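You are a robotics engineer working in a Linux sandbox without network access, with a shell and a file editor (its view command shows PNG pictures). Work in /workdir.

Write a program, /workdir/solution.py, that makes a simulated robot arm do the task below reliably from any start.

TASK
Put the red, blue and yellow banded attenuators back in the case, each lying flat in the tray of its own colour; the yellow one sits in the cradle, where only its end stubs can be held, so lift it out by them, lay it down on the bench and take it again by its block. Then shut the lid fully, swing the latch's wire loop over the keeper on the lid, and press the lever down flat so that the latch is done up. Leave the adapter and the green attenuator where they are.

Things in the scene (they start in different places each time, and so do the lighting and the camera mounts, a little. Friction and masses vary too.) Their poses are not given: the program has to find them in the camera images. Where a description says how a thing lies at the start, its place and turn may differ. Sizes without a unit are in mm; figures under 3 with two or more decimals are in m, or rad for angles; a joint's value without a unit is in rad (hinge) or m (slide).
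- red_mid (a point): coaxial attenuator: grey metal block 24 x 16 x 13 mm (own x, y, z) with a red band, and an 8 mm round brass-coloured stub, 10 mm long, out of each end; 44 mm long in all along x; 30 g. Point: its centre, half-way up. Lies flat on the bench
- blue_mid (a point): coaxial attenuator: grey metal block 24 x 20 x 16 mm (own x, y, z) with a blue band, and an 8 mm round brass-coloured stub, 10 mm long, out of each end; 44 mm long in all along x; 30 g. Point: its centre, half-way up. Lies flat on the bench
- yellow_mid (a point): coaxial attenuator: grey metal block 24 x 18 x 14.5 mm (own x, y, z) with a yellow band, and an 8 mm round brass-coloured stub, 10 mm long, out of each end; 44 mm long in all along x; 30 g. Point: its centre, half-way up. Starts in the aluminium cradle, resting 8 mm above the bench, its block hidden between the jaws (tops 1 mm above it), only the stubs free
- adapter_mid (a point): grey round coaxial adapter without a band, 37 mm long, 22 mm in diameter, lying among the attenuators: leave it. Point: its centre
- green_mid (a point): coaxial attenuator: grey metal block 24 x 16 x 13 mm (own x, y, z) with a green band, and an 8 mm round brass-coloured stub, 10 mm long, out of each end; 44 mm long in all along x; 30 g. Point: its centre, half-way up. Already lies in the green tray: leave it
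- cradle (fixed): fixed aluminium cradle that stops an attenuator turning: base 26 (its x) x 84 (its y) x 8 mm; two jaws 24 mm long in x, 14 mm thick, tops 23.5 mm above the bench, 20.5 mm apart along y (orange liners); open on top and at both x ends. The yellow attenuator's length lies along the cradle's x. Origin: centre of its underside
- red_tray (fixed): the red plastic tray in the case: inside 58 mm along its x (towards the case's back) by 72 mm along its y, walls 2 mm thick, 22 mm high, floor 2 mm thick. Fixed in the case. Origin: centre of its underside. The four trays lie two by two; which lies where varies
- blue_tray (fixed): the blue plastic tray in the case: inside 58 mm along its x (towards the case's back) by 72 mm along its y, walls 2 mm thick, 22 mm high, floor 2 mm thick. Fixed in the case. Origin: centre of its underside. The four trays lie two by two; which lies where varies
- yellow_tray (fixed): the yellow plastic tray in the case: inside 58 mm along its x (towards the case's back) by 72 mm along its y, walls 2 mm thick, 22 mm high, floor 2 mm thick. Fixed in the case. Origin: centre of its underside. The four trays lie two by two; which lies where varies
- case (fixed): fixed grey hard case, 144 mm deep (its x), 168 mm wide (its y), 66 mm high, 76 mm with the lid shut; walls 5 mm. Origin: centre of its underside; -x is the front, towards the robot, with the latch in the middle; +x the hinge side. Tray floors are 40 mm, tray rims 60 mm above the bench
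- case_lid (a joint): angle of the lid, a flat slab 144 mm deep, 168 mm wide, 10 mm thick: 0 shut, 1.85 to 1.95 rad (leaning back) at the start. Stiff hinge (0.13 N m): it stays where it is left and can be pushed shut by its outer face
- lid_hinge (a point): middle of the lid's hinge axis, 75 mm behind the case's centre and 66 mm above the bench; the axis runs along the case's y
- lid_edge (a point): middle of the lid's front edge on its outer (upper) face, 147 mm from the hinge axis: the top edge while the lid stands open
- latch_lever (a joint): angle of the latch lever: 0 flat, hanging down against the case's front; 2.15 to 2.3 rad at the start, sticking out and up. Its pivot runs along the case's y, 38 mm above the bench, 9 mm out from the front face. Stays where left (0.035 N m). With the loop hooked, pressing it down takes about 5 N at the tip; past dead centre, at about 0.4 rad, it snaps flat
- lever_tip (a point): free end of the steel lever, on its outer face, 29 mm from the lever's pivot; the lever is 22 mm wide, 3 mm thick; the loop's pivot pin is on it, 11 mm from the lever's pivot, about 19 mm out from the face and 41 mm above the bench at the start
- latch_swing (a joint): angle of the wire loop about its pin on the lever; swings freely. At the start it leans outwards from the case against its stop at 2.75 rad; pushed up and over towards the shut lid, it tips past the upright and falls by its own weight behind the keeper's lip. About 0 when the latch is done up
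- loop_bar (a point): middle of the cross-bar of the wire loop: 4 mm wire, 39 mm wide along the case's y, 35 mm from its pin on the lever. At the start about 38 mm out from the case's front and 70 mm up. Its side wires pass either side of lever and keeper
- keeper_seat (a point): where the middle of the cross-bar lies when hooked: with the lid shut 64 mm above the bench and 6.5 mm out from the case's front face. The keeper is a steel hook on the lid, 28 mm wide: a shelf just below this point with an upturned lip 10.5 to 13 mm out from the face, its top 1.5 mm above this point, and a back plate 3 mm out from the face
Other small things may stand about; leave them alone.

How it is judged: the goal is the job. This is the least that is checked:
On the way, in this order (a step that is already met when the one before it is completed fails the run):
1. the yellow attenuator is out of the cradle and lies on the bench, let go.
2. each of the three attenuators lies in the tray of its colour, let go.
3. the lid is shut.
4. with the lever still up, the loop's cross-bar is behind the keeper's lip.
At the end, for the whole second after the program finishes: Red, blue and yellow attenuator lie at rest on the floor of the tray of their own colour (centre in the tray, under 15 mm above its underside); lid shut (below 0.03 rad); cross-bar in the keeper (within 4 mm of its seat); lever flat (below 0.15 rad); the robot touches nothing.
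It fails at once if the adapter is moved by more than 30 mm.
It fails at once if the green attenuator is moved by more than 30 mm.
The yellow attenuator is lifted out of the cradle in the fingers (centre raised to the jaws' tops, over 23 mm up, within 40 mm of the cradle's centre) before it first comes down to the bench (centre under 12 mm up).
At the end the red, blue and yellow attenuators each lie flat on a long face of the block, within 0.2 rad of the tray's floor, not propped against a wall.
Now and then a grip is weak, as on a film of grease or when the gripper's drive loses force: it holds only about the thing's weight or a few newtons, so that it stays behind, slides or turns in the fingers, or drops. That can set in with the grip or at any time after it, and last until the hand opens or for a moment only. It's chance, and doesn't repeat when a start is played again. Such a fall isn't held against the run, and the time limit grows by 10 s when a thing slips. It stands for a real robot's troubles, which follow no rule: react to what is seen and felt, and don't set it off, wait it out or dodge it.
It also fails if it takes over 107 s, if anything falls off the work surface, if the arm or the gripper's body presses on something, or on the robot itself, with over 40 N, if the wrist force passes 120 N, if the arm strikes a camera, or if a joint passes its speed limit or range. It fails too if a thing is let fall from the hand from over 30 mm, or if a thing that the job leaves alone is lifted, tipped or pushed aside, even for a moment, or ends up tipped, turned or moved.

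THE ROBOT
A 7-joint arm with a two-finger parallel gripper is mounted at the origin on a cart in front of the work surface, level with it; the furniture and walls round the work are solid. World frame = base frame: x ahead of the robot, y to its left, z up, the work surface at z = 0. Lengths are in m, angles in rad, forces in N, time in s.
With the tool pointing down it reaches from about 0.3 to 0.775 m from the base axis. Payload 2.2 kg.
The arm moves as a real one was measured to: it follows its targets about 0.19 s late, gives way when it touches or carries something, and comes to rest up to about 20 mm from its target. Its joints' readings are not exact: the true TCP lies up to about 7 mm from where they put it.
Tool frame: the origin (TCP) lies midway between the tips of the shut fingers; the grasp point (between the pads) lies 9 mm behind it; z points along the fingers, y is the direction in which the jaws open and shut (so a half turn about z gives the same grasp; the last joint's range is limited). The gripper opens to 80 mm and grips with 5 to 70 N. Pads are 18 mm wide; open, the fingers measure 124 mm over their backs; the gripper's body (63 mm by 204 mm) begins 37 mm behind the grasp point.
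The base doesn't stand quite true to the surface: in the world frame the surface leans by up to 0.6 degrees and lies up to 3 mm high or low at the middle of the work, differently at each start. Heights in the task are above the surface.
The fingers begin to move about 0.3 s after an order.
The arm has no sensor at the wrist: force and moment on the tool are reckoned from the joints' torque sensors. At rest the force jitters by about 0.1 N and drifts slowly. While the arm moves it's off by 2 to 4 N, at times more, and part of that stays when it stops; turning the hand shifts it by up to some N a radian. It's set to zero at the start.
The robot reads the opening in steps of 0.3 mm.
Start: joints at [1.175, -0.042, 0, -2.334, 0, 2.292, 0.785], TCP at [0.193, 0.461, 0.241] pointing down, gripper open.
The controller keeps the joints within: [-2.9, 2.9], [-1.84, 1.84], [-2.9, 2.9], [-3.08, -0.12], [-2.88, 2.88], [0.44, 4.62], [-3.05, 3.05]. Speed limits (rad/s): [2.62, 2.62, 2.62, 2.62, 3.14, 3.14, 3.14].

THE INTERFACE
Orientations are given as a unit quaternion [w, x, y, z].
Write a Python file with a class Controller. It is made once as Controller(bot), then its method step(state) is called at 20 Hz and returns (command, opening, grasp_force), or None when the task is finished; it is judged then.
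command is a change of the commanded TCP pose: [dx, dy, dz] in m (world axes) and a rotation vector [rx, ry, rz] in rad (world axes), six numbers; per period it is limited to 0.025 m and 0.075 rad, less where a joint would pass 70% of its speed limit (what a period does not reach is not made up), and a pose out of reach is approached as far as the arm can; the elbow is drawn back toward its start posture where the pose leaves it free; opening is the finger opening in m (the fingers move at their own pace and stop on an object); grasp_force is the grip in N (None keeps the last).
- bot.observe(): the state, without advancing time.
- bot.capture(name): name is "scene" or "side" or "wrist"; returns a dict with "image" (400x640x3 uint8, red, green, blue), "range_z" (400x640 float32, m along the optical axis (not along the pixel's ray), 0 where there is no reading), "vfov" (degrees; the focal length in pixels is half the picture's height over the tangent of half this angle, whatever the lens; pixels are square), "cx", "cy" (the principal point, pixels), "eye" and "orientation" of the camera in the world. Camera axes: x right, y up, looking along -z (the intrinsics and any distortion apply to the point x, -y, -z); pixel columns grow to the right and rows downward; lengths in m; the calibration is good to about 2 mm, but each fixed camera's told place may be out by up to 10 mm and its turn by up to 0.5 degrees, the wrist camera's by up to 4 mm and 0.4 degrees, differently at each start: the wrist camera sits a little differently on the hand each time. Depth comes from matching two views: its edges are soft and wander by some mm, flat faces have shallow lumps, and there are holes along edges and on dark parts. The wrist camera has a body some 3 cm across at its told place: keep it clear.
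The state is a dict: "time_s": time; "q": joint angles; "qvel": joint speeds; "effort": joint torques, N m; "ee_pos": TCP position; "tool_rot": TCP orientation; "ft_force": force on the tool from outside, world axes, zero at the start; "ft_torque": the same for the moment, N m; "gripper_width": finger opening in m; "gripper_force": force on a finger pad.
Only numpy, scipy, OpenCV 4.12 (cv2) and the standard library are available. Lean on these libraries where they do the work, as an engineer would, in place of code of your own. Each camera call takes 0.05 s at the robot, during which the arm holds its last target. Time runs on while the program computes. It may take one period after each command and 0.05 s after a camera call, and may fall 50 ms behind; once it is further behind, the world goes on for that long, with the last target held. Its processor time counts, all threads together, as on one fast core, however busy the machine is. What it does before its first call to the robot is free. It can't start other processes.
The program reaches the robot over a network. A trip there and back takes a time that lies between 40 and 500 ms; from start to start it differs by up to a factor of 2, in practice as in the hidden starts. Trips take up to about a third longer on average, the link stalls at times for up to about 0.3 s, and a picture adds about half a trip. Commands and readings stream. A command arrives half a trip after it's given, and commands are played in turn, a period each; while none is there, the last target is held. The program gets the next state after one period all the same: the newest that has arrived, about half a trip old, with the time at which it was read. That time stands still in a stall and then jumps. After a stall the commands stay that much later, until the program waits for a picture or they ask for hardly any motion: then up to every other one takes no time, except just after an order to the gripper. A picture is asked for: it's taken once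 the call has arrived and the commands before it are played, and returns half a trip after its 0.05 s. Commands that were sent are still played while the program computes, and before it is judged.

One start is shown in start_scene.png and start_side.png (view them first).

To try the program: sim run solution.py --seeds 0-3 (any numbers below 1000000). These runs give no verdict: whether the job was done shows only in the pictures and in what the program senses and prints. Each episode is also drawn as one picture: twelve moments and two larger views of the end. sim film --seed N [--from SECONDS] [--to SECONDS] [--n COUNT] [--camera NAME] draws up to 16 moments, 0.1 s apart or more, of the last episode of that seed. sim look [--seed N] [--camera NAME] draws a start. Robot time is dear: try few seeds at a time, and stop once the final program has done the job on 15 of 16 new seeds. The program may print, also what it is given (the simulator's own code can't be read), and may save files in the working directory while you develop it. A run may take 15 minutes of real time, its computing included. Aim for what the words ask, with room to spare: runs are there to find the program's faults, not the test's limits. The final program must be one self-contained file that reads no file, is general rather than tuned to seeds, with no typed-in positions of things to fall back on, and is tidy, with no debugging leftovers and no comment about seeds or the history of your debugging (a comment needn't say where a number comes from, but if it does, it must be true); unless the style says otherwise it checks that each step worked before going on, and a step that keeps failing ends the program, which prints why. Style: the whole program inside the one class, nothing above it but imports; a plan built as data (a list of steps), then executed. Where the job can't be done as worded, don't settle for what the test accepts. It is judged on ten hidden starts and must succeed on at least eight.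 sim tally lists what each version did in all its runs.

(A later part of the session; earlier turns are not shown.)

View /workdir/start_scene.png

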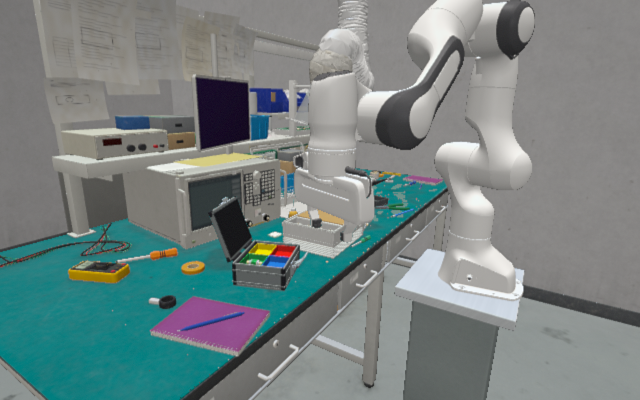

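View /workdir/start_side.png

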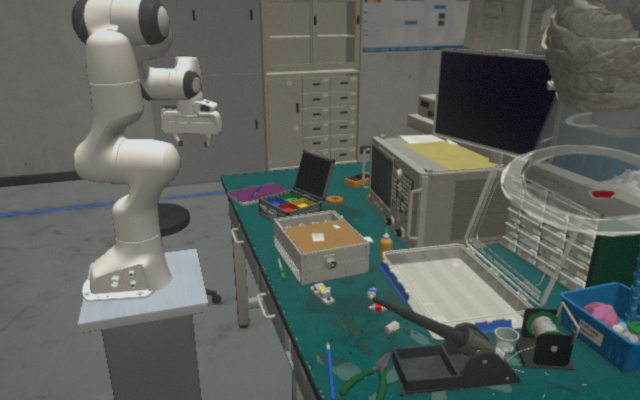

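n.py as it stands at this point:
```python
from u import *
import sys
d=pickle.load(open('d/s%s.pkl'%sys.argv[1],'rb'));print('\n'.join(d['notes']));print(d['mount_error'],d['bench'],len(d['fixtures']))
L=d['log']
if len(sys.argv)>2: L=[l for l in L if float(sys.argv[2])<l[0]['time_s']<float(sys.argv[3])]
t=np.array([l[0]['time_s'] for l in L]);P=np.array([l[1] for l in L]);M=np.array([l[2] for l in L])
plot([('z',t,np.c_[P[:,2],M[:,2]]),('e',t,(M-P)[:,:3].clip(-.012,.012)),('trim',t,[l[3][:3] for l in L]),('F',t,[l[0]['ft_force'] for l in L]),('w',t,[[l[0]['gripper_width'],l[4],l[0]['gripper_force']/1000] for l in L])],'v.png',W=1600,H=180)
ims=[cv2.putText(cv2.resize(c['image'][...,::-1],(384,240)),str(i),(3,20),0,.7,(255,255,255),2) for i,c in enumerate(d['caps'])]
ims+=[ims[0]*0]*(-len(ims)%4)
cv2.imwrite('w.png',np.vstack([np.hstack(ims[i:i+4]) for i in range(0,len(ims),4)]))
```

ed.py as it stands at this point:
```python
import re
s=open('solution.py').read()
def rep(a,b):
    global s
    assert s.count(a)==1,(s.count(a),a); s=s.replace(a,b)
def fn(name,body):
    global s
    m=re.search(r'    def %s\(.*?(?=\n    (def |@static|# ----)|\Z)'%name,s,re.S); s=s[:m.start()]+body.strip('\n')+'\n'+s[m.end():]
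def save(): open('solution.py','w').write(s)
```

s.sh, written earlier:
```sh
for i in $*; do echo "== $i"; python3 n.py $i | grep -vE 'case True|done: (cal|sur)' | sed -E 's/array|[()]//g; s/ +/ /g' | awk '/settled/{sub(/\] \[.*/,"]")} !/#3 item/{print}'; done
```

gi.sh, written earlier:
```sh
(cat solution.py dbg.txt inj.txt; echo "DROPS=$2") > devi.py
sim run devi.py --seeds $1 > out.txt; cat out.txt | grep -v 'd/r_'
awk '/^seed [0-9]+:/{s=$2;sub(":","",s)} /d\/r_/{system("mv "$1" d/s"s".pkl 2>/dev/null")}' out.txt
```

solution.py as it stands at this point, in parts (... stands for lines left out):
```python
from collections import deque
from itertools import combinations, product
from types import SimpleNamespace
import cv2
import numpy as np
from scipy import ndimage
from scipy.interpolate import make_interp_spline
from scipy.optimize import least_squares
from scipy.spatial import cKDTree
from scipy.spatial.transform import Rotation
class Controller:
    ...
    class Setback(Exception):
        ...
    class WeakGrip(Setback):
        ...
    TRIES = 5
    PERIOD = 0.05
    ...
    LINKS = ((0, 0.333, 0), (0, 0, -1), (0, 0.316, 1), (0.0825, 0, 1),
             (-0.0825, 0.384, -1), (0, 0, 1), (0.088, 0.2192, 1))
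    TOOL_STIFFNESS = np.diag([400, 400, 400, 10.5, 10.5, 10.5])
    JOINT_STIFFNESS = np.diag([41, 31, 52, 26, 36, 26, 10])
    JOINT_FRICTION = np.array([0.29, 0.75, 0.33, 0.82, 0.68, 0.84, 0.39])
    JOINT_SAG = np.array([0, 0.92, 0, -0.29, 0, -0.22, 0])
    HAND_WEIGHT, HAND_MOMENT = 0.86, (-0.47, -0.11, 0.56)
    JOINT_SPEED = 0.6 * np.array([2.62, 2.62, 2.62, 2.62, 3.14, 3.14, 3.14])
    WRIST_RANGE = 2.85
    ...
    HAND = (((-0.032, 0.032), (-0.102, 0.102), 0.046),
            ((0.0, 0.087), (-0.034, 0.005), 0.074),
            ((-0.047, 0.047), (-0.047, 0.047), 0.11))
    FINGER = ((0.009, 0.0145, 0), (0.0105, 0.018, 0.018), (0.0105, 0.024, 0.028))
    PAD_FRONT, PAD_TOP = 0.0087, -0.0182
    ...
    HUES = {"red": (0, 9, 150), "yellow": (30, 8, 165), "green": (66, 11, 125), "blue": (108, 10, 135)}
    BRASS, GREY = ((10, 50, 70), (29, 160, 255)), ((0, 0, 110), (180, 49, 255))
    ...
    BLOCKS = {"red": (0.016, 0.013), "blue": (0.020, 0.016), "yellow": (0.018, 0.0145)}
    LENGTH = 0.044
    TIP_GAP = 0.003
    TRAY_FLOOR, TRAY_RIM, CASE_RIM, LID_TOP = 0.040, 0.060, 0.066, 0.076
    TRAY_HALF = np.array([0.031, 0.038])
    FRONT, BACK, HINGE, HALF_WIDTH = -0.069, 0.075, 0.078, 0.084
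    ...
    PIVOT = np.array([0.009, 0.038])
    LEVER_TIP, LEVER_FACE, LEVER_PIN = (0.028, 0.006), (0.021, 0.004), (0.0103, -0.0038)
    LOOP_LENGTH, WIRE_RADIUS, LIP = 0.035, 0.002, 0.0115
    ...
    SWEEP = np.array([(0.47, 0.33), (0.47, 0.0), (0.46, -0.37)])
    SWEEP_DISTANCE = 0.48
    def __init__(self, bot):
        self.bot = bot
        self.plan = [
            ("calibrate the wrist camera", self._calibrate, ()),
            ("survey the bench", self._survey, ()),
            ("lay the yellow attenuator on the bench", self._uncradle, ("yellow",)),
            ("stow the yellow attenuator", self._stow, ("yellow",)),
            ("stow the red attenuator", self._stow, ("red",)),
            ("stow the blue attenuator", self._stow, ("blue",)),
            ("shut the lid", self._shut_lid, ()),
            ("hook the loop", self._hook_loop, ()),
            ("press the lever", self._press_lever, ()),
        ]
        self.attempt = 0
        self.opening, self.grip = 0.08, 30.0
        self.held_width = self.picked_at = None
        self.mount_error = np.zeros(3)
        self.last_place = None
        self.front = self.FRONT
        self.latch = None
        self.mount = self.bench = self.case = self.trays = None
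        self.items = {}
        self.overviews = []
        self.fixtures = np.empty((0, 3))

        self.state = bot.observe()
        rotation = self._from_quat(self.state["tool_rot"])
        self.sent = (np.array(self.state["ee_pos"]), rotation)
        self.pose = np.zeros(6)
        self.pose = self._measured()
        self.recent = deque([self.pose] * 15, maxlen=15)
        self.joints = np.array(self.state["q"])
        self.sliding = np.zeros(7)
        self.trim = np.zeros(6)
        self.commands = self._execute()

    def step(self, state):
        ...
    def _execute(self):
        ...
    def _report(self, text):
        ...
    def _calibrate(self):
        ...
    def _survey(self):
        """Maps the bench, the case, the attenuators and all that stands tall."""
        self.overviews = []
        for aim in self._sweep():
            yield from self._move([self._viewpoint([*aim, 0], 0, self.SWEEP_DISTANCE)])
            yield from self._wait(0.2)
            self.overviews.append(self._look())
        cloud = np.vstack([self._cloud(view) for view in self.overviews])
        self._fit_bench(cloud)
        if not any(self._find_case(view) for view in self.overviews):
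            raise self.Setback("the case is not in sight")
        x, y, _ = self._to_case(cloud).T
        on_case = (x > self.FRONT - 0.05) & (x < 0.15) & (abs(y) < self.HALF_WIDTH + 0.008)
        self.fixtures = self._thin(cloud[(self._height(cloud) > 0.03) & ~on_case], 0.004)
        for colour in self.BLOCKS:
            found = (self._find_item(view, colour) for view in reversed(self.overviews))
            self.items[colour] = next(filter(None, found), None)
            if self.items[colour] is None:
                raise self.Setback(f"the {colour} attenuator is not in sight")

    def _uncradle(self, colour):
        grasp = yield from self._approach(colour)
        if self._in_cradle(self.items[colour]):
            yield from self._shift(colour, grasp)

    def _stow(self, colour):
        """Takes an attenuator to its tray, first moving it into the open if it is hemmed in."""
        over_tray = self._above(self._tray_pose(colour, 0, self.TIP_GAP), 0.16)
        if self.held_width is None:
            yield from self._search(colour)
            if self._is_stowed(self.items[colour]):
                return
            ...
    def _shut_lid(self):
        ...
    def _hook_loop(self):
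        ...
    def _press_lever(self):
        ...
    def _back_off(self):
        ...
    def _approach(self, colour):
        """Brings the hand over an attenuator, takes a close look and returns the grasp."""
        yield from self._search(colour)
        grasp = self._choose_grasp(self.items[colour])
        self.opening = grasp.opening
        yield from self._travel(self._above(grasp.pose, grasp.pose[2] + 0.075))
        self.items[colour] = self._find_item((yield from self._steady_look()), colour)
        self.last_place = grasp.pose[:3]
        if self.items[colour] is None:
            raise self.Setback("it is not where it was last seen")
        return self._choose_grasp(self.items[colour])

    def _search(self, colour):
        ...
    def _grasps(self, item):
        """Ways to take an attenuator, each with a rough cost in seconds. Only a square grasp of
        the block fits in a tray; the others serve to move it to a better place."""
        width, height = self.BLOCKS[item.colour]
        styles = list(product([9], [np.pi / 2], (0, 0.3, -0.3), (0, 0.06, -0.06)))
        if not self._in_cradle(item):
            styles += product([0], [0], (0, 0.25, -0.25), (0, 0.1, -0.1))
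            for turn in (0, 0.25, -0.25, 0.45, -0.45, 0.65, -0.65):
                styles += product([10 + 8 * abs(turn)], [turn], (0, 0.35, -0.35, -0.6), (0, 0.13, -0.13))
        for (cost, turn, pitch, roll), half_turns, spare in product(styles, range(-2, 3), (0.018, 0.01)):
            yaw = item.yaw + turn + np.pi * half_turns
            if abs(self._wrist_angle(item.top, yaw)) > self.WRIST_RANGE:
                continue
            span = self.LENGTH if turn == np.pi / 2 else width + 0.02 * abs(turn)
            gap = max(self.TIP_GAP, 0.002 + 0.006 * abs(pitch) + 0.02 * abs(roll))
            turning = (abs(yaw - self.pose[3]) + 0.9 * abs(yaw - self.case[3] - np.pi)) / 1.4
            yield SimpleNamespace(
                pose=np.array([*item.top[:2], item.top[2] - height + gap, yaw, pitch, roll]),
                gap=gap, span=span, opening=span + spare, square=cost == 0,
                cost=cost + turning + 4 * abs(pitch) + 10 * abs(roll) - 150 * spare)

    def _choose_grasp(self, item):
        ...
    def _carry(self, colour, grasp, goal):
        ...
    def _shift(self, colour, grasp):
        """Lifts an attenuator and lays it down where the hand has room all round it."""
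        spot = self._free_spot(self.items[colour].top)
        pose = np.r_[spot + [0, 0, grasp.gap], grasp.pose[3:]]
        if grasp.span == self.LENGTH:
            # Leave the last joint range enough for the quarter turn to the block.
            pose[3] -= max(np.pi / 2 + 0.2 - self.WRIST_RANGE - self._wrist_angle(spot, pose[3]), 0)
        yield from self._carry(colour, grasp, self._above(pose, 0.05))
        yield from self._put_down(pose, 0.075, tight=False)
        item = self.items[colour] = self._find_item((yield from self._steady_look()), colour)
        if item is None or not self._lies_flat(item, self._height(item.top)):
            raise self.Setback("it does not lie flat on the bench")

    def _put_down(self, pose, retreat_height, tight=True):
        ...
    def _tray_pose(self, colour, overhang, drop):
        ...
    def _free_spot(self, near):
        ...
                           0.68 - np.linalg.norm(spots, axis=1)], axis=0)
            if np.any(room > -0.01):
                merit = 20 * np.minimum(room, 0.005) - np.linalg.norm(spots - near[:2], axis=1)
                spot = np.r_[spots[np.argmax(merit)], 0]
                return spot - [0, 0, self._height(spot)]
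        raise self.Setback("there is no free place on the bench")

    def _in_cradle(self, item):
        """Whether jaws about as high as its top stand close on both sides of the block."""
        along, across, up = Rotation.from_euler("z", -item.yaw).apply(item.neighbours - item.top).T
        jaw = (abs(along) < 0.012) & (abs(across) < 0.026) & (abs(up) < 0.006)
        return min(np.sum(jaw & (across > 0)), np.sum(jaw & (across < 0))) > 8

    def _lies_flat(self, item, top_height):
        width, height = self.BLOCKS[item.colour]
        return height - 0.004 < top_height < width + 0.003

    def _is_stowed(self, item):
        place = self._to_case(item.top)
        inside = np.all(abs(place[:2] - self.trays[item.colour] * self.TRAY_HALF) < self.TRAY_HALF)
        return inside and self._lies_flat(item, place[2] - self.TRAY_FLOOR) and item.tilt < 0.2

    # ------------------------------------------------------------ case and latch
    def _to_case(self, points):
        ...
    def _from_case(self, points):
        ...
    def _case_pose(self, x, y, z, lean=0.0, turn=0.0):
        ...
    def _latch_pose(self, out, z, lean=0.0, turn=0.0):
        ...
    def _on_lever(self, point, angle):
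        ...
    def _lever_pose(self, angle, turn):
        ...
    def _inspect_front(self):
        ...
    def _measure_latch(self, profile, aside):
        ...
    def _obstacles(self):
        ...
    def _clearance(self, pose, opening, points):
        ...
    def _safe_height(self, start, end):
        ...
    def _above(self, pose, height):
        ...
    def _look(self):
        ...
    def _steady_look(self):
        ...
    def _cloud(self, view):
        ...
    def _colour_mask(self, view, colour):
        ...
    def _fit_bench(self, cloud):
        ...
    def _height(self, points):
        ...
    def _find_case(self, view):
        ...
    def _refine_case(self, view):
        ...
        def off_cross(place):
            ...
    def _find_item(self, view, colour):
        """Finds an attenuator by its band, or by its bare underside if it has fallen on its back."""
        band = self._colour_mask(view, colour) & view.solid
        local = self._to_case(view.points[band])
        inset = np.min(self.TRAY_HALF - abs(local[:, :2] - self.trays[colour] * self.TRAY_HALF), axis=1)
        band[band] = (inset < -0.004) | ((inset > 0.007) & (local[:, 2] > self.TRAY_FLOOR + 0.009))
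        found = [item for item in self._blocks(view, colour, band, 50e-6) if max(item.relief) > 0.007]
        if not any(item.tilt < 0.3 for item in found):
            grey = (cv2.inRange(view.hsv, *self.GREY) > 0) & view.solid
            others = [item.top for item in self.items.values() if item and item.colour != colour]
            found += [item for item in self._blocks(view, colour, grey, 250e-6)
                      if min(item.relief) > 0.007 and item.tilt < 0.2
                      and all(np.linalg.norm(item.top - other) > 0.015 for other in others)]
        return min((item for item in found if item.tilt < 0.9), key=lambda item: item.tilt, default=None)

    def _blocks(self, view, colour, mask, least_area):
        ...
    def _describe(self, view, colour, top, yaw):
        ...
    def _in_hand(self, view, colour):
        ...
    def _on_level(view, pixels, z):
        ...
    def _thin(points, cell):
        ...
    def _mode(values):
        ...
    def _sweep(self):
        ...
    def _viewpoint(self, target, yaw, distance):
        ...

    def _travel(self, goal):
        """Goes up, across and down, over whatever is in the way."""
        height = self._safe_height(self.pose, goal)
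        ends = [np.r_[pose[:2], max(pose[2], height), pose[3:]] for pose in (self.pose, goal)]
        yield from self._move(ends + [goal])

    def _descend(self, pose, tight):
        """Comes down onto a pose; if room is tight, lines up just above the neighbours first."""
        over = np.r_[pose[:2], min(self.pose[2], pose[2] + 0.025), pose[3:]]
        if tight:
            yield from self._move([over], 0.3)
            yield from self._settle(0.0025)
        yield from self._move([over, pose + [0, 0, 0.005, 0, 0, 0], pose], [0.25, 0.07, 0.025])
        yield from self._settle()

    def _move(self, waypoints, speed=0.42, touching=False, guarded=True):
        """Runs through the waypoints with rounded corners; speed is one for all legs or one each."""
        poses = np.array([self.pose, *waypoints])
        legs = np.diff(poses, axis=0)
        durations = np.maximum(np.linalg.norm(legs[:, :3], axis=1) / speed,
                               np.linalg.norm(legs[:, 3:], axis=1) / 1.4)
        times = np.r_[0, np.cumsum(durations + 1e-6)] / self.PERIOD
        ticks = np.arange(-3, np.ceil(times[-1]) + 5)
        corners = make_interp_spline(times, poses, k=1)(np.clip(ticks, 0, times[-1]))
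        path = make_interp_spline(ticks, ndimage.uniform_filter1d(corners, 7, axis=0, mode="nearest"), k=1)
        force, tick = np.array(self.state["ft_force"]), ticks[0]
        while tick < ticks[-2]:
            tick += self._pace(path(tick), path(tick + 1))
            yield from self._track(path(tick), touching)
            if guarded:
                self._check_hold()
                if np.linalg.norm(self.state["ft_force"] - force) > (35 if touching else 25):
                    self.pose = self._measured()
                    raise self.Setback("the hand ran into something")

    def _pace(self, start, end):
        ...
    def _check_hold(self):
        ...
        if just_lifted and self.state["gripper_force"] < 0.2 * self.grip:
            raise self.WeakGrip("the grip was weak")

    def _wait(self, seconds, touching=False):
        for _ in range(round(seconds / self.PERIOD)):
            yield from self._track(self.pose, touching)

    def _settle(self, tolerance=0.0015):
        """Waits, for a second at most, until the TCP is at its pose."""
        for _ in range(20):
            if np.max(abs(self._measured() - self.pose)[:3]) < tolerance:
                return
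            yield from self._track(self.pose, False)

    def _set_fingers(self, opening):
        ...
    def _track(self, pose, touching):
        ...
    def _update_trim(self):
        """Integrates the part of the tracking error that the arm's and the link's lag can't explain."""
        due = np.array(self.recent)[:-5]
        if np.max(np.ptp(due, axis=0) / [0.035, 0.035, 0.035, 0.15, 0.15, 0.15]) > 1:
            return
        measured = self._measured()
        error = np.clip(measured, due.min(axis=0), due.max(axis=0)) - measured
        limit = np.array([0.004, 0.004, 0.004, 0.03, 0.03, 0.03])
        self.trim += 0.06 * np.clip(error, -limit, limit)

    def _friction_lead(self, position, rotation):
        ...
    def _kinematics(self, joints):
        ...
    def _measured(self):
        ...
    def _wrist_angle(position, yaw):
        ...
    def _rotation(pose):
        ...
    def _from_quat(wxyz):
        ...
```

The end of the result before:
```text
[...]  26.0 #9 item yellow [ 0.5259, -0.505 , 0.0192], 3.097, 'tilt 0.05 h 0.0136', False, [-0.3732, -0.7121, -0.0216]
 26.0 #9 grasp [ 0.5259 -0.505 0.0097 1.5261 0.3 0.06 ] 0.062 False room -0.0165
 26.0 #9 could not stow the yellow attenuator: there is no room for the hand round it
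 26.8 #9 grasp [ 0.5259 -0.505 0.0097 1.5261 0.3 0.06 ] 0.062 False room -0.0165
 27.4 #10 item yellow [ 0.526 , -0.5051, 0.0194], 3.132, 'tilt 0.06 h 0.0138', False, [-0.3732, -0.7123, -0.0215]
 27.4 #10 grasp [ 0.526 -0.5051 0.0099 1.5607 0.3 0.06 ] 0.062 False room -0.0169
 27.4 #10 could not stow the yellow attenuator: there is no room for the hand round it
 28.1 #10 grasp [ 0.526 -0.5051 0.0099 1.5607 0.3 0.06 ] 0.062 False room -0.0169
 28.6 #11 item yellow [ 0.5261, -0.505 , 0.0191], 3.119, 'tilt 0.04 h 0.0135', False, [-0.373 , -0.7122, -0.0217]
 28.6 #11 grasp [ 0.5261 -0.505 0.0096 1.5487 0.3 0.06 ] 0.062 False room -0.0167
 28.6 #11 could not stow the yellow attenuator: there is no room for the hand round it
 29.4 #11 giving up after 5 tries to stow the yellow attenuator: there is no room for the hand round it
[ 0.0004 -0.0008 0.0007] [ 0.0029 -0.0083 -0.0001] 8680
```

```bash
cd /workdir; python3 n.py 8 30 66 | grep settled | cut -c1-160
```

View /workdir/v.png

```text
  8.9 #4 settled 0.36 [-0.0014 -0.001   0.0005  0.0074 -0.0008  0.0045] [ 0.001  -0.0012 -0.     -0.0032  0.0022 -0.0015]
 12.2 #4 settled 0.56 [-0.0014 -0.0003 -0.0012  0.0003 -0.0002  0.0021] [ 0.0027 -0.0008 -0.0003 -0.0066  0.0023 -0.0034]
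 18.6 #6 settled 0.55 [-0.0012  0.0013 -0.0002  0.0003 -0.0033 -0.0039] [ 0.0005 -0.0012 -0.0011 -0.      0.0042  0.0011]
 24.7 #8 settled 0.53 [-0.0011  0.0015  0.0005  0.0026 -0.0037  0.0013] [ 0.0003 -0.0008 -0.0002 -0.0039  0.0041  0.0001]
 33.5 #10 settled 0.76 [-0.0018 -0.0024 -0.0024  0.001  -0.0023  0.0002] [-0.0005  0.0002  0.0025 -0.0034  0.0051 -0.0016]
 35.3 #10 settled 0.99 [ 0.0005  0.0005  0.0039 -0.0009  0.0029  0.0013] [ 0.002   0.0013  0.001  -0.001   0.006  -0.0027]
 41.0 #11 settled 0.94 [ 0.0007  0.0016 -0.0024  0.0009 -0.002  -0.0058] [ 0.0016  0.0003  0.0016 -0.0013  0.0048  0.0036]
 42.6 #11 settled 0.70 [0.0006 0.0004 0.0014 0.0008 0.0023 0.0002] [-0.0007 -0.0013  0.0021 -0.0021  0.0051  0.0036]
 52.1 #13 settled 0.49 [-0.0014  0.0003  0.001  -0.0016 -0.0027 -0.0048] [ 0.0012 -0.0016  0.0004 -0.0056  0.0043  0.0038]
 57.6 #15 settled 0.88 [-0.0002 -0.0008 -0.0025 -0.0021 -0.0003 -0.0013] [ 0.0018 -0.0012  0.0015  0.0002  0.0071  0.0045]
 59.0 #15 settled 0.51 [-0.0013  0.0011  0.0014 -0.0046  0.0053 -0.0014] [ 0.0016 -0.0011  0.0023  0.0054  0.0025  0.0033]
```

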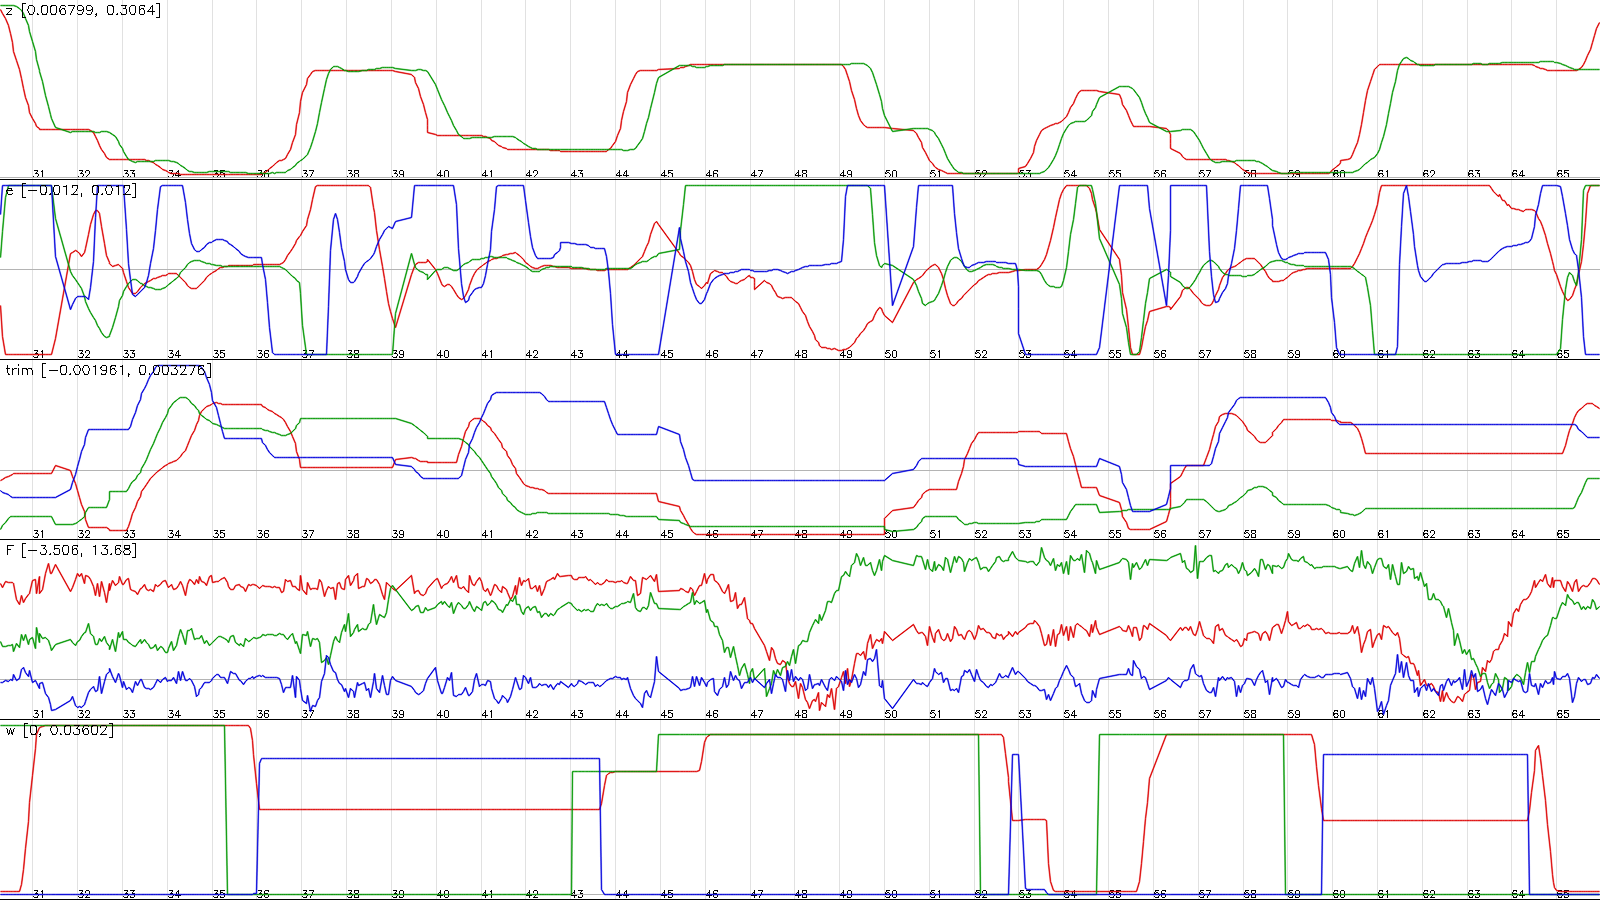

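```bash
cd /workdir; cat > e10.py <<'E'
from ed import *
fn('_descend','''
    def _descend(self, pose, tight):
        """Comes down onto a pose; if room is tight, lines up just above the neighbours first."""
        high, over, low = (np.r_[pose[:2], min(self.pose[2], pose[2] + gap), pose[3:]]
                           for gap in (0.04, 0.025, 0.005))
        if tight:
            yield from self._move([high, over], [0.3, 0.07])
            yield from self._settle([0.0025, 0.0025, 0.015])
        yield from self._move([over, low, pose], [0.25, 0.07, 0.03])
        yield from self._settle([0.0015, 0.0015, 0.002])
''')
rep("def _settle(self, tolerance=0.0015)","def _settle(self, tolerance)")
rep("np.max(abs(self._measured() - self.pose)[:3]) < tolerance","np.all(abs(self._measured() - self.pose)[:3] < tolerance)")
rep("[0.004, 0.004, 0.004, 0.03, 0.03, 0.03]","[0.004, 0.004, 0.002, 0.03, 0.03, 0.03]")
fn('_in_cradle','''
    def _in_cradle(self, item):
        return np.all(abs(item.top - self.cradle) < [0.015, 0.015, 0.0065])
''')
rep('''attenuator is not in sight")
''','''attenuator is not in sight")
        self.cradle = self.items["yellow"].top
''')
rep("self.case = self.trays = None","self.case = self.trays = self.cradle = None")
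fn('_uncradle','''
    def _uncradle(self, colour):
        """Lifts an attenuator out of the cradle and lays it down, unless a slip has left it on the bench."""
        grasp = yield from self._approach(colour)
        if not self._on_bench(self.items[colour]):
            yield from self._shift(colour, grasp)
''')
rep("not self._lies_flat(item, self._height(item.top)):","not self._on_bench(item):")
rep('''    def _is_stowed''','''    def _on_bench(self, item):
        return not self._in_cradle(item) and self._lies_flat(item, self._height(item.top))

    def _is_stowed''')
rep(" and item.tilt < 0.2\n\n","\n\n")
rep("top_height < width + 0.003","top_height < width + 0.003 and item.tilt < 0.18")
rep("yield from self._travel(self._above(grasp.pose, grasp.pose[2] + 0.075))\n        self.items","yield from self._travel(self._above(np.r_[grasp.pose[:4], 0, 0], grasp.pose[2] + 0.075))\n        self.items")
rep('''            tick += self._pace(path(tick), path(tick + 1))
''','''            tick += self._pace(path(tick), path(tick + 1))
            # Turning the hand shifts the force reading, so the reference follows it meanwhile.
            force += 2 * abs(path(tick)[3] - self.pose[3]) * (self.state["ft_force"] - force)
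''')
save()
E
python3 e10.py; sed -i 's/bool(s._in_cradle(r)),//' dbg.txt; sh gi.sh 8-9 "dict(red=.9,blue=.94)"; sh s.sh 8 9 | cut -c1-130
```

```text
seed 8: ran (49.53 s, 0.06 s of it while the program computed)
  peaks (forces smoothed over 0.04 s; joint_speed as a share of its limit): {'wrist_N': 2.74, 'joint_speed': 0.47}
  printed:
     40.1 s  could not stow the red attenuator: it slipped out of the fingers
     43.5 s  could not stow the red attenuator: there is no room for the hand round it
     44.8 s  could not stow the red attenuator: there is no room for the hand round it
     46.0 s  could not stow the red attenuator: there is no room for the hand round it
     47.1 s  could not stow the red attenuator: there is no room for the hand round it
     48.1 s  giving up after 5 tries to stow the red attenuator: there is no room for the hand round it
seed 9: ran (48.81 s, 0.13 s of it while the program computed)
  peaks (forces smoothed over 0.04 s; joint_speed as a share of its limit): {'wrist_N': 3.35, 'joint_speed': 0.42}
  printed:
     35.5 s  could not stow the red attenuator: it slipped out of the fingers
     45.7 s  could not stow the blue attenuator: it slipped out of the fingers
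seed 8 drawn, picture: /workdir/pics/film_26_8.png
seed 9 drawn, picture: /workdir/pics/film_26_9.png
2 run
== 8
 5.2 #3 grasp [ 0.3949 -0.2845 0.0132 1.4844 0. 0. ] 0.062 False room 0.0200
 7.2 #4 item yellow [ 0.3952, -0.2809, 0.0254], 2.984, 'tilt 0.02 h 0.0226', [-0.3862, -0.4629, -0.0147]
 7.2 #4 grasp [ 0.3952 -0.2809 0.0139 1.4136 0. 0. ] 0.062 False room 0.0200
 8.8 #4 settled 0.42 [-0.0015 -0.001 0.0003 0.0078 -0.0009 0.0045]
 12.2 #4 settled 0.61 [-0.001 -0.0006 -0.0009 -0.0004 -0.0003 0.0017]
 14.5 #5 item yellow [ 0.457 , -0.3115, 0.0174], 2.847, 'tilt 0.02 h 0.0143', [-0.3458, -0.5188, -0.0227]
 14.5 #5 done: lay the yellow attenuator on the bench
 14.5 #5 grasp [ 0.457 -0.3115 0.0059 2.8473 0. 0. ] 0.036 True room 0.0200
 16.7 #6 item yellow [ 0.4562, -0.3119, 0.0171], 2.841, 'tilt 0.01 h 0.0140', [-0.3467, -0.5188, -0.0231]
 16.7 #6 grasp [ 0.4562 -0.3119 0.0056 2.8413 0. 0. ] 0.036 True room 0.0200
 18.5 #6 settled 0.50 [-0.0013 0.0014 -0.0002 0.0004 -0.0036 -0.004 ]
 22.5 #7 in hand [-0.0009 0.0028]
 24.1 #7 settled 0.31 [-0.0025 0.0001 -0.0053 -0.0012 -0.0086 -0.008 ]
 25.2 #7 settled 0.19 [-0.0003 0.0001 0.0009 0.0001 -0.0012 0.0013]
 27.5 #8 item yellow [0.521 , 0.3106, 0.0567], -2.655, 'tilt 0.04 h 0.0575', [ 0.0008, -0.0018, 0.0159]
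 27.5 #8 done: stow the yellow attenuator
 27.5 #8 grasp [ 0.5575 -0.2458 0.0031 -1.5066 0. 0.1 ] 0.034 True room 0.0051
 32.4 #9 item red [ 0.5564, -0.2406, 0.0163], 1.621, 'tilt 0.01 h 0.0136', [-0.2291, -0.58 , -0.0245]
 32.4 #9 grasp [ 0.5564 -0.2406 0.0073 -1.5204 0. 0.1 ] 0.034 True room 0.0081
 34.1 #9 settled 0.45 [-0.0015 0.0001 0. -0.0032 -0.0011 -0.0041]
 38.8 #9 INJECT red [ 0.4999 0.2385 0.2006 2.4678 -0. 0.0226]
 40.1 #9 could not stow the red attenuator: it slipped out of the fingers
 41.6 #10 item red [0.463 , 0.262 , 0.0572], 2.472, 'tilt 0.03 h 0.0578', [-0.0733, -0.0931, 0.0164]
 41.6 #10 grasp [0.463 0.262 0.0482 2.4721 0. 0.1 ] 0.026000000000000002 True room -0.0065
 43.5 #11 item red [0.461 , 0.2643, 0.058 ], 2.462, 'tilt 0.02 h 0.0586', [-0.074 , -0.0902, 0.0172]
 43.5 #11 grasp [ 0.461 0.2643 0.0485 2.462 -0.25 0. ] 0.026000000000000002 True room -0.0055
 43.5 #11 could not stow the red attenuator: there is no room for the hand round it
 44.2 #11 grasp [ 0.461 0.2643 0.0485 2.462 -0.25 0. ] 0.026000000000000002 True room -0.0055
 44.8 #12 item red [0.4612, 0.2641, 0.058 ], 2.468, 'tilt 0.02 h 0.0586', [-0.0739, -0.0904, 0.0172]
 44.8 #12 grasp [0.4612 0.2641 0.049 2.4684 0. 0.1 ] 0.026000000000000002 True room -0.0061
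 44.8 #12 could not stow the red attenuator: there is no room for the hand round it
 45.5 #12 grasp [0.4612 0.2641 0.049 2.4684 0. 0.1 ] 0.026000000000000002 True room -0.0061
 46.0 #13 item red [0.4611, 0.2642, 0.058 ], 2.465, 'tilt 0.02 h 0.0586', [-0.0739, -0.0903, 0.0172]
 46.0 #13 grasp [ 0.4611 0.2642 0.0505 2.4649 -0.25 0.1 ] 0.026000000000000002 True room -0.0052
 46.0 #13 could not stow the red attenuator: there is no room for the hand round it
 46.7 #13 grasp [ 0.4611 0.2642 0.0505 2.4649 -0.25 0.1 ] 0.026000000000000002 True room -0.0052
 47.1 #14 item red [0.4611, 0.2642, 0.058 ], 2.475, 'tilt 0.03 h 0.0586', [-0.0739, -0.0903, 0.0172]
 47.1 #14 grasp [ 0.4611 0.2642 0.0505 2.4748 -0.25 0.1 ] 0.026000000000000002 True room -0.0050
 47.1 #14 could not stow the red attenuator: there is no room for the hand round it
 48.1 #14 giving up after 5 tries to stow the red attenuator: there is no room for the hand round it
[-0.0027 -0.0016 0. ] [ 0.0007 -0.0064 0.0008] 9057
== 9
 5.0 #3 grasp [ 0.4691 -0.2949 0.0137 1.418 0. 0. ] 0.062 False room 0.0200
 7.0 #4 item yellow [ 0.4677, -0.2901, 0.026 ], 2.973, 'tilt 0.03 h 0.0223', [-0.3249, -0.4949, -0.0149]
 7.0 #4 grasp [ 0.4677 -0.2901 0.0145 1.402 0. 0. ] 0.062 False room 0.0200
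 8.6 #4 settled 0.38 [-0.0015 -0.0008 0.0001 0.0033 0.0014 0.0049]
 12.1 #4 settled 0.74 [-0.0014 -0.0006 0.0003 -0.0059 -0.0006 0.0002]
 14.2 #5 item yellow [ 0.3853, -0.3068, 0.0182], 2.761, 'tilt 0.02 h 0.0147', [-0.4055, -0.4713, -0.0226]
 14.2 #5 done: lay the yellow attenuator on the bench
 14.2 #5 grasp [ 0.3853 -0.3068 0.0067 2.7607 0. 0. ] 0.036 True room 0.0200
 16.3 #6 item yellow [ 0.3843, -0.3079, 0.018 ], 2.752, 'tilt 0.01 h 0.0145', [-0.407 , -0.4718, -0.0228]
 16.3 #6 grasp [ 0.3843 -0.3079 0.0065 2.7519 0. 0. ] 0.036 True room 0.0200
 18.0 #6 settled 0.43 [-0.0014 0.0009 0.0001 0.0014 -0.0048 -0.0045]
 21.9 #7 in hand [-0.0014 0.0037]
 23.5 #7 settled 0.36 [-0.0021 0.0003 -0.0042 -0.0004 -0.0067 -0.007 ]
 24.4 #7 settled 0.15 [-0.0005 0.0001 0.0019 -0.0001 -0.0016 0.0012]
 26.7 #8 item yellow [0.5209, 0.299 , 0.0554], -2.638, 'tilt 0.04 h 0.0565', [-0.0007, -0.0017, 0.0145]
 26.7 #8 done: stow the yellow attenuator
 26.7 #8 grasp [ 0.5169 -0.4303 0.0085 1.8643 0. -0.1 ] 0.034 True room 0.0096
 29.5 #9 item red [ 0.5171, -0.4264, 0.0178], 1.873, 'tilt 0.05 h 0.0129', [-0.3469, -0.5632, -0.0231]
 29.5 #9 grasp [ 0.5171 -0.4264 0.0088 1.8727 0. -0.1 ] 0.034 True room 0.0127
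 31.2 #9 settled 0.26 [-0.0012 -0. -0. 0.0046 -0.0025 0.0072]
 34.4 #9 INJECT red [ 0.5523 0.1616 0.2007 3.4412 0. -0.0109]
 35.0 #10 in hand [0. 0.003]
 35.5 #10 could not stow the red attenuator: it slipped out of the fingers
 36.9 #11 item red [0.5682, 0.2272, 0.0532], -2.827, 'tilt 0.11 h 0.0535', [ 0.0065, -0.0105, 0.0132]
 36.9 #11 done: stow the red attenuator
 36.9 #11 grasp [ 0.5446 -0.369 0.0076 1.3711 0. -0.1 ] 0.038 True room 0.0105
 39.5 #12 item blue [ 0.5446, -0.3637, 0.0202], 1.409, 'tilt 0.02 h 0.0157', [-0.2318, -0.5199, -0.0197]
 39.5 #12 grasp [ 0.5446 -0.3637 0.0082 1.4089 0. -0.1 ] 0.038 True room 0.0089
 41.3 #12 settled 0.44 [-0.0013 -0.0001 -0.0006 -0.0001 -0.0002 -0.0003]
 44.5 #12 INJECT blue [0.5033 0.1976 0.1597 3.6094 0. 0.1472]
 45.1 #13 in hand [0. 0.003]
 45.7 #13 could not stow the blue attenuator: it slipped out of the fingers
 47.1 #14 item blue [0.4992, 0.2227, 0.0606], -2.558, 'tilt 0.02 h 0.0611', [0.0054, 0.0179, 0.0206]
 47.1 #14 done: stow the blue attenuator
[ 0.0004 -0.0008 0.0007] [ 0.0028 -0.0083 -0.0001] 8666
```

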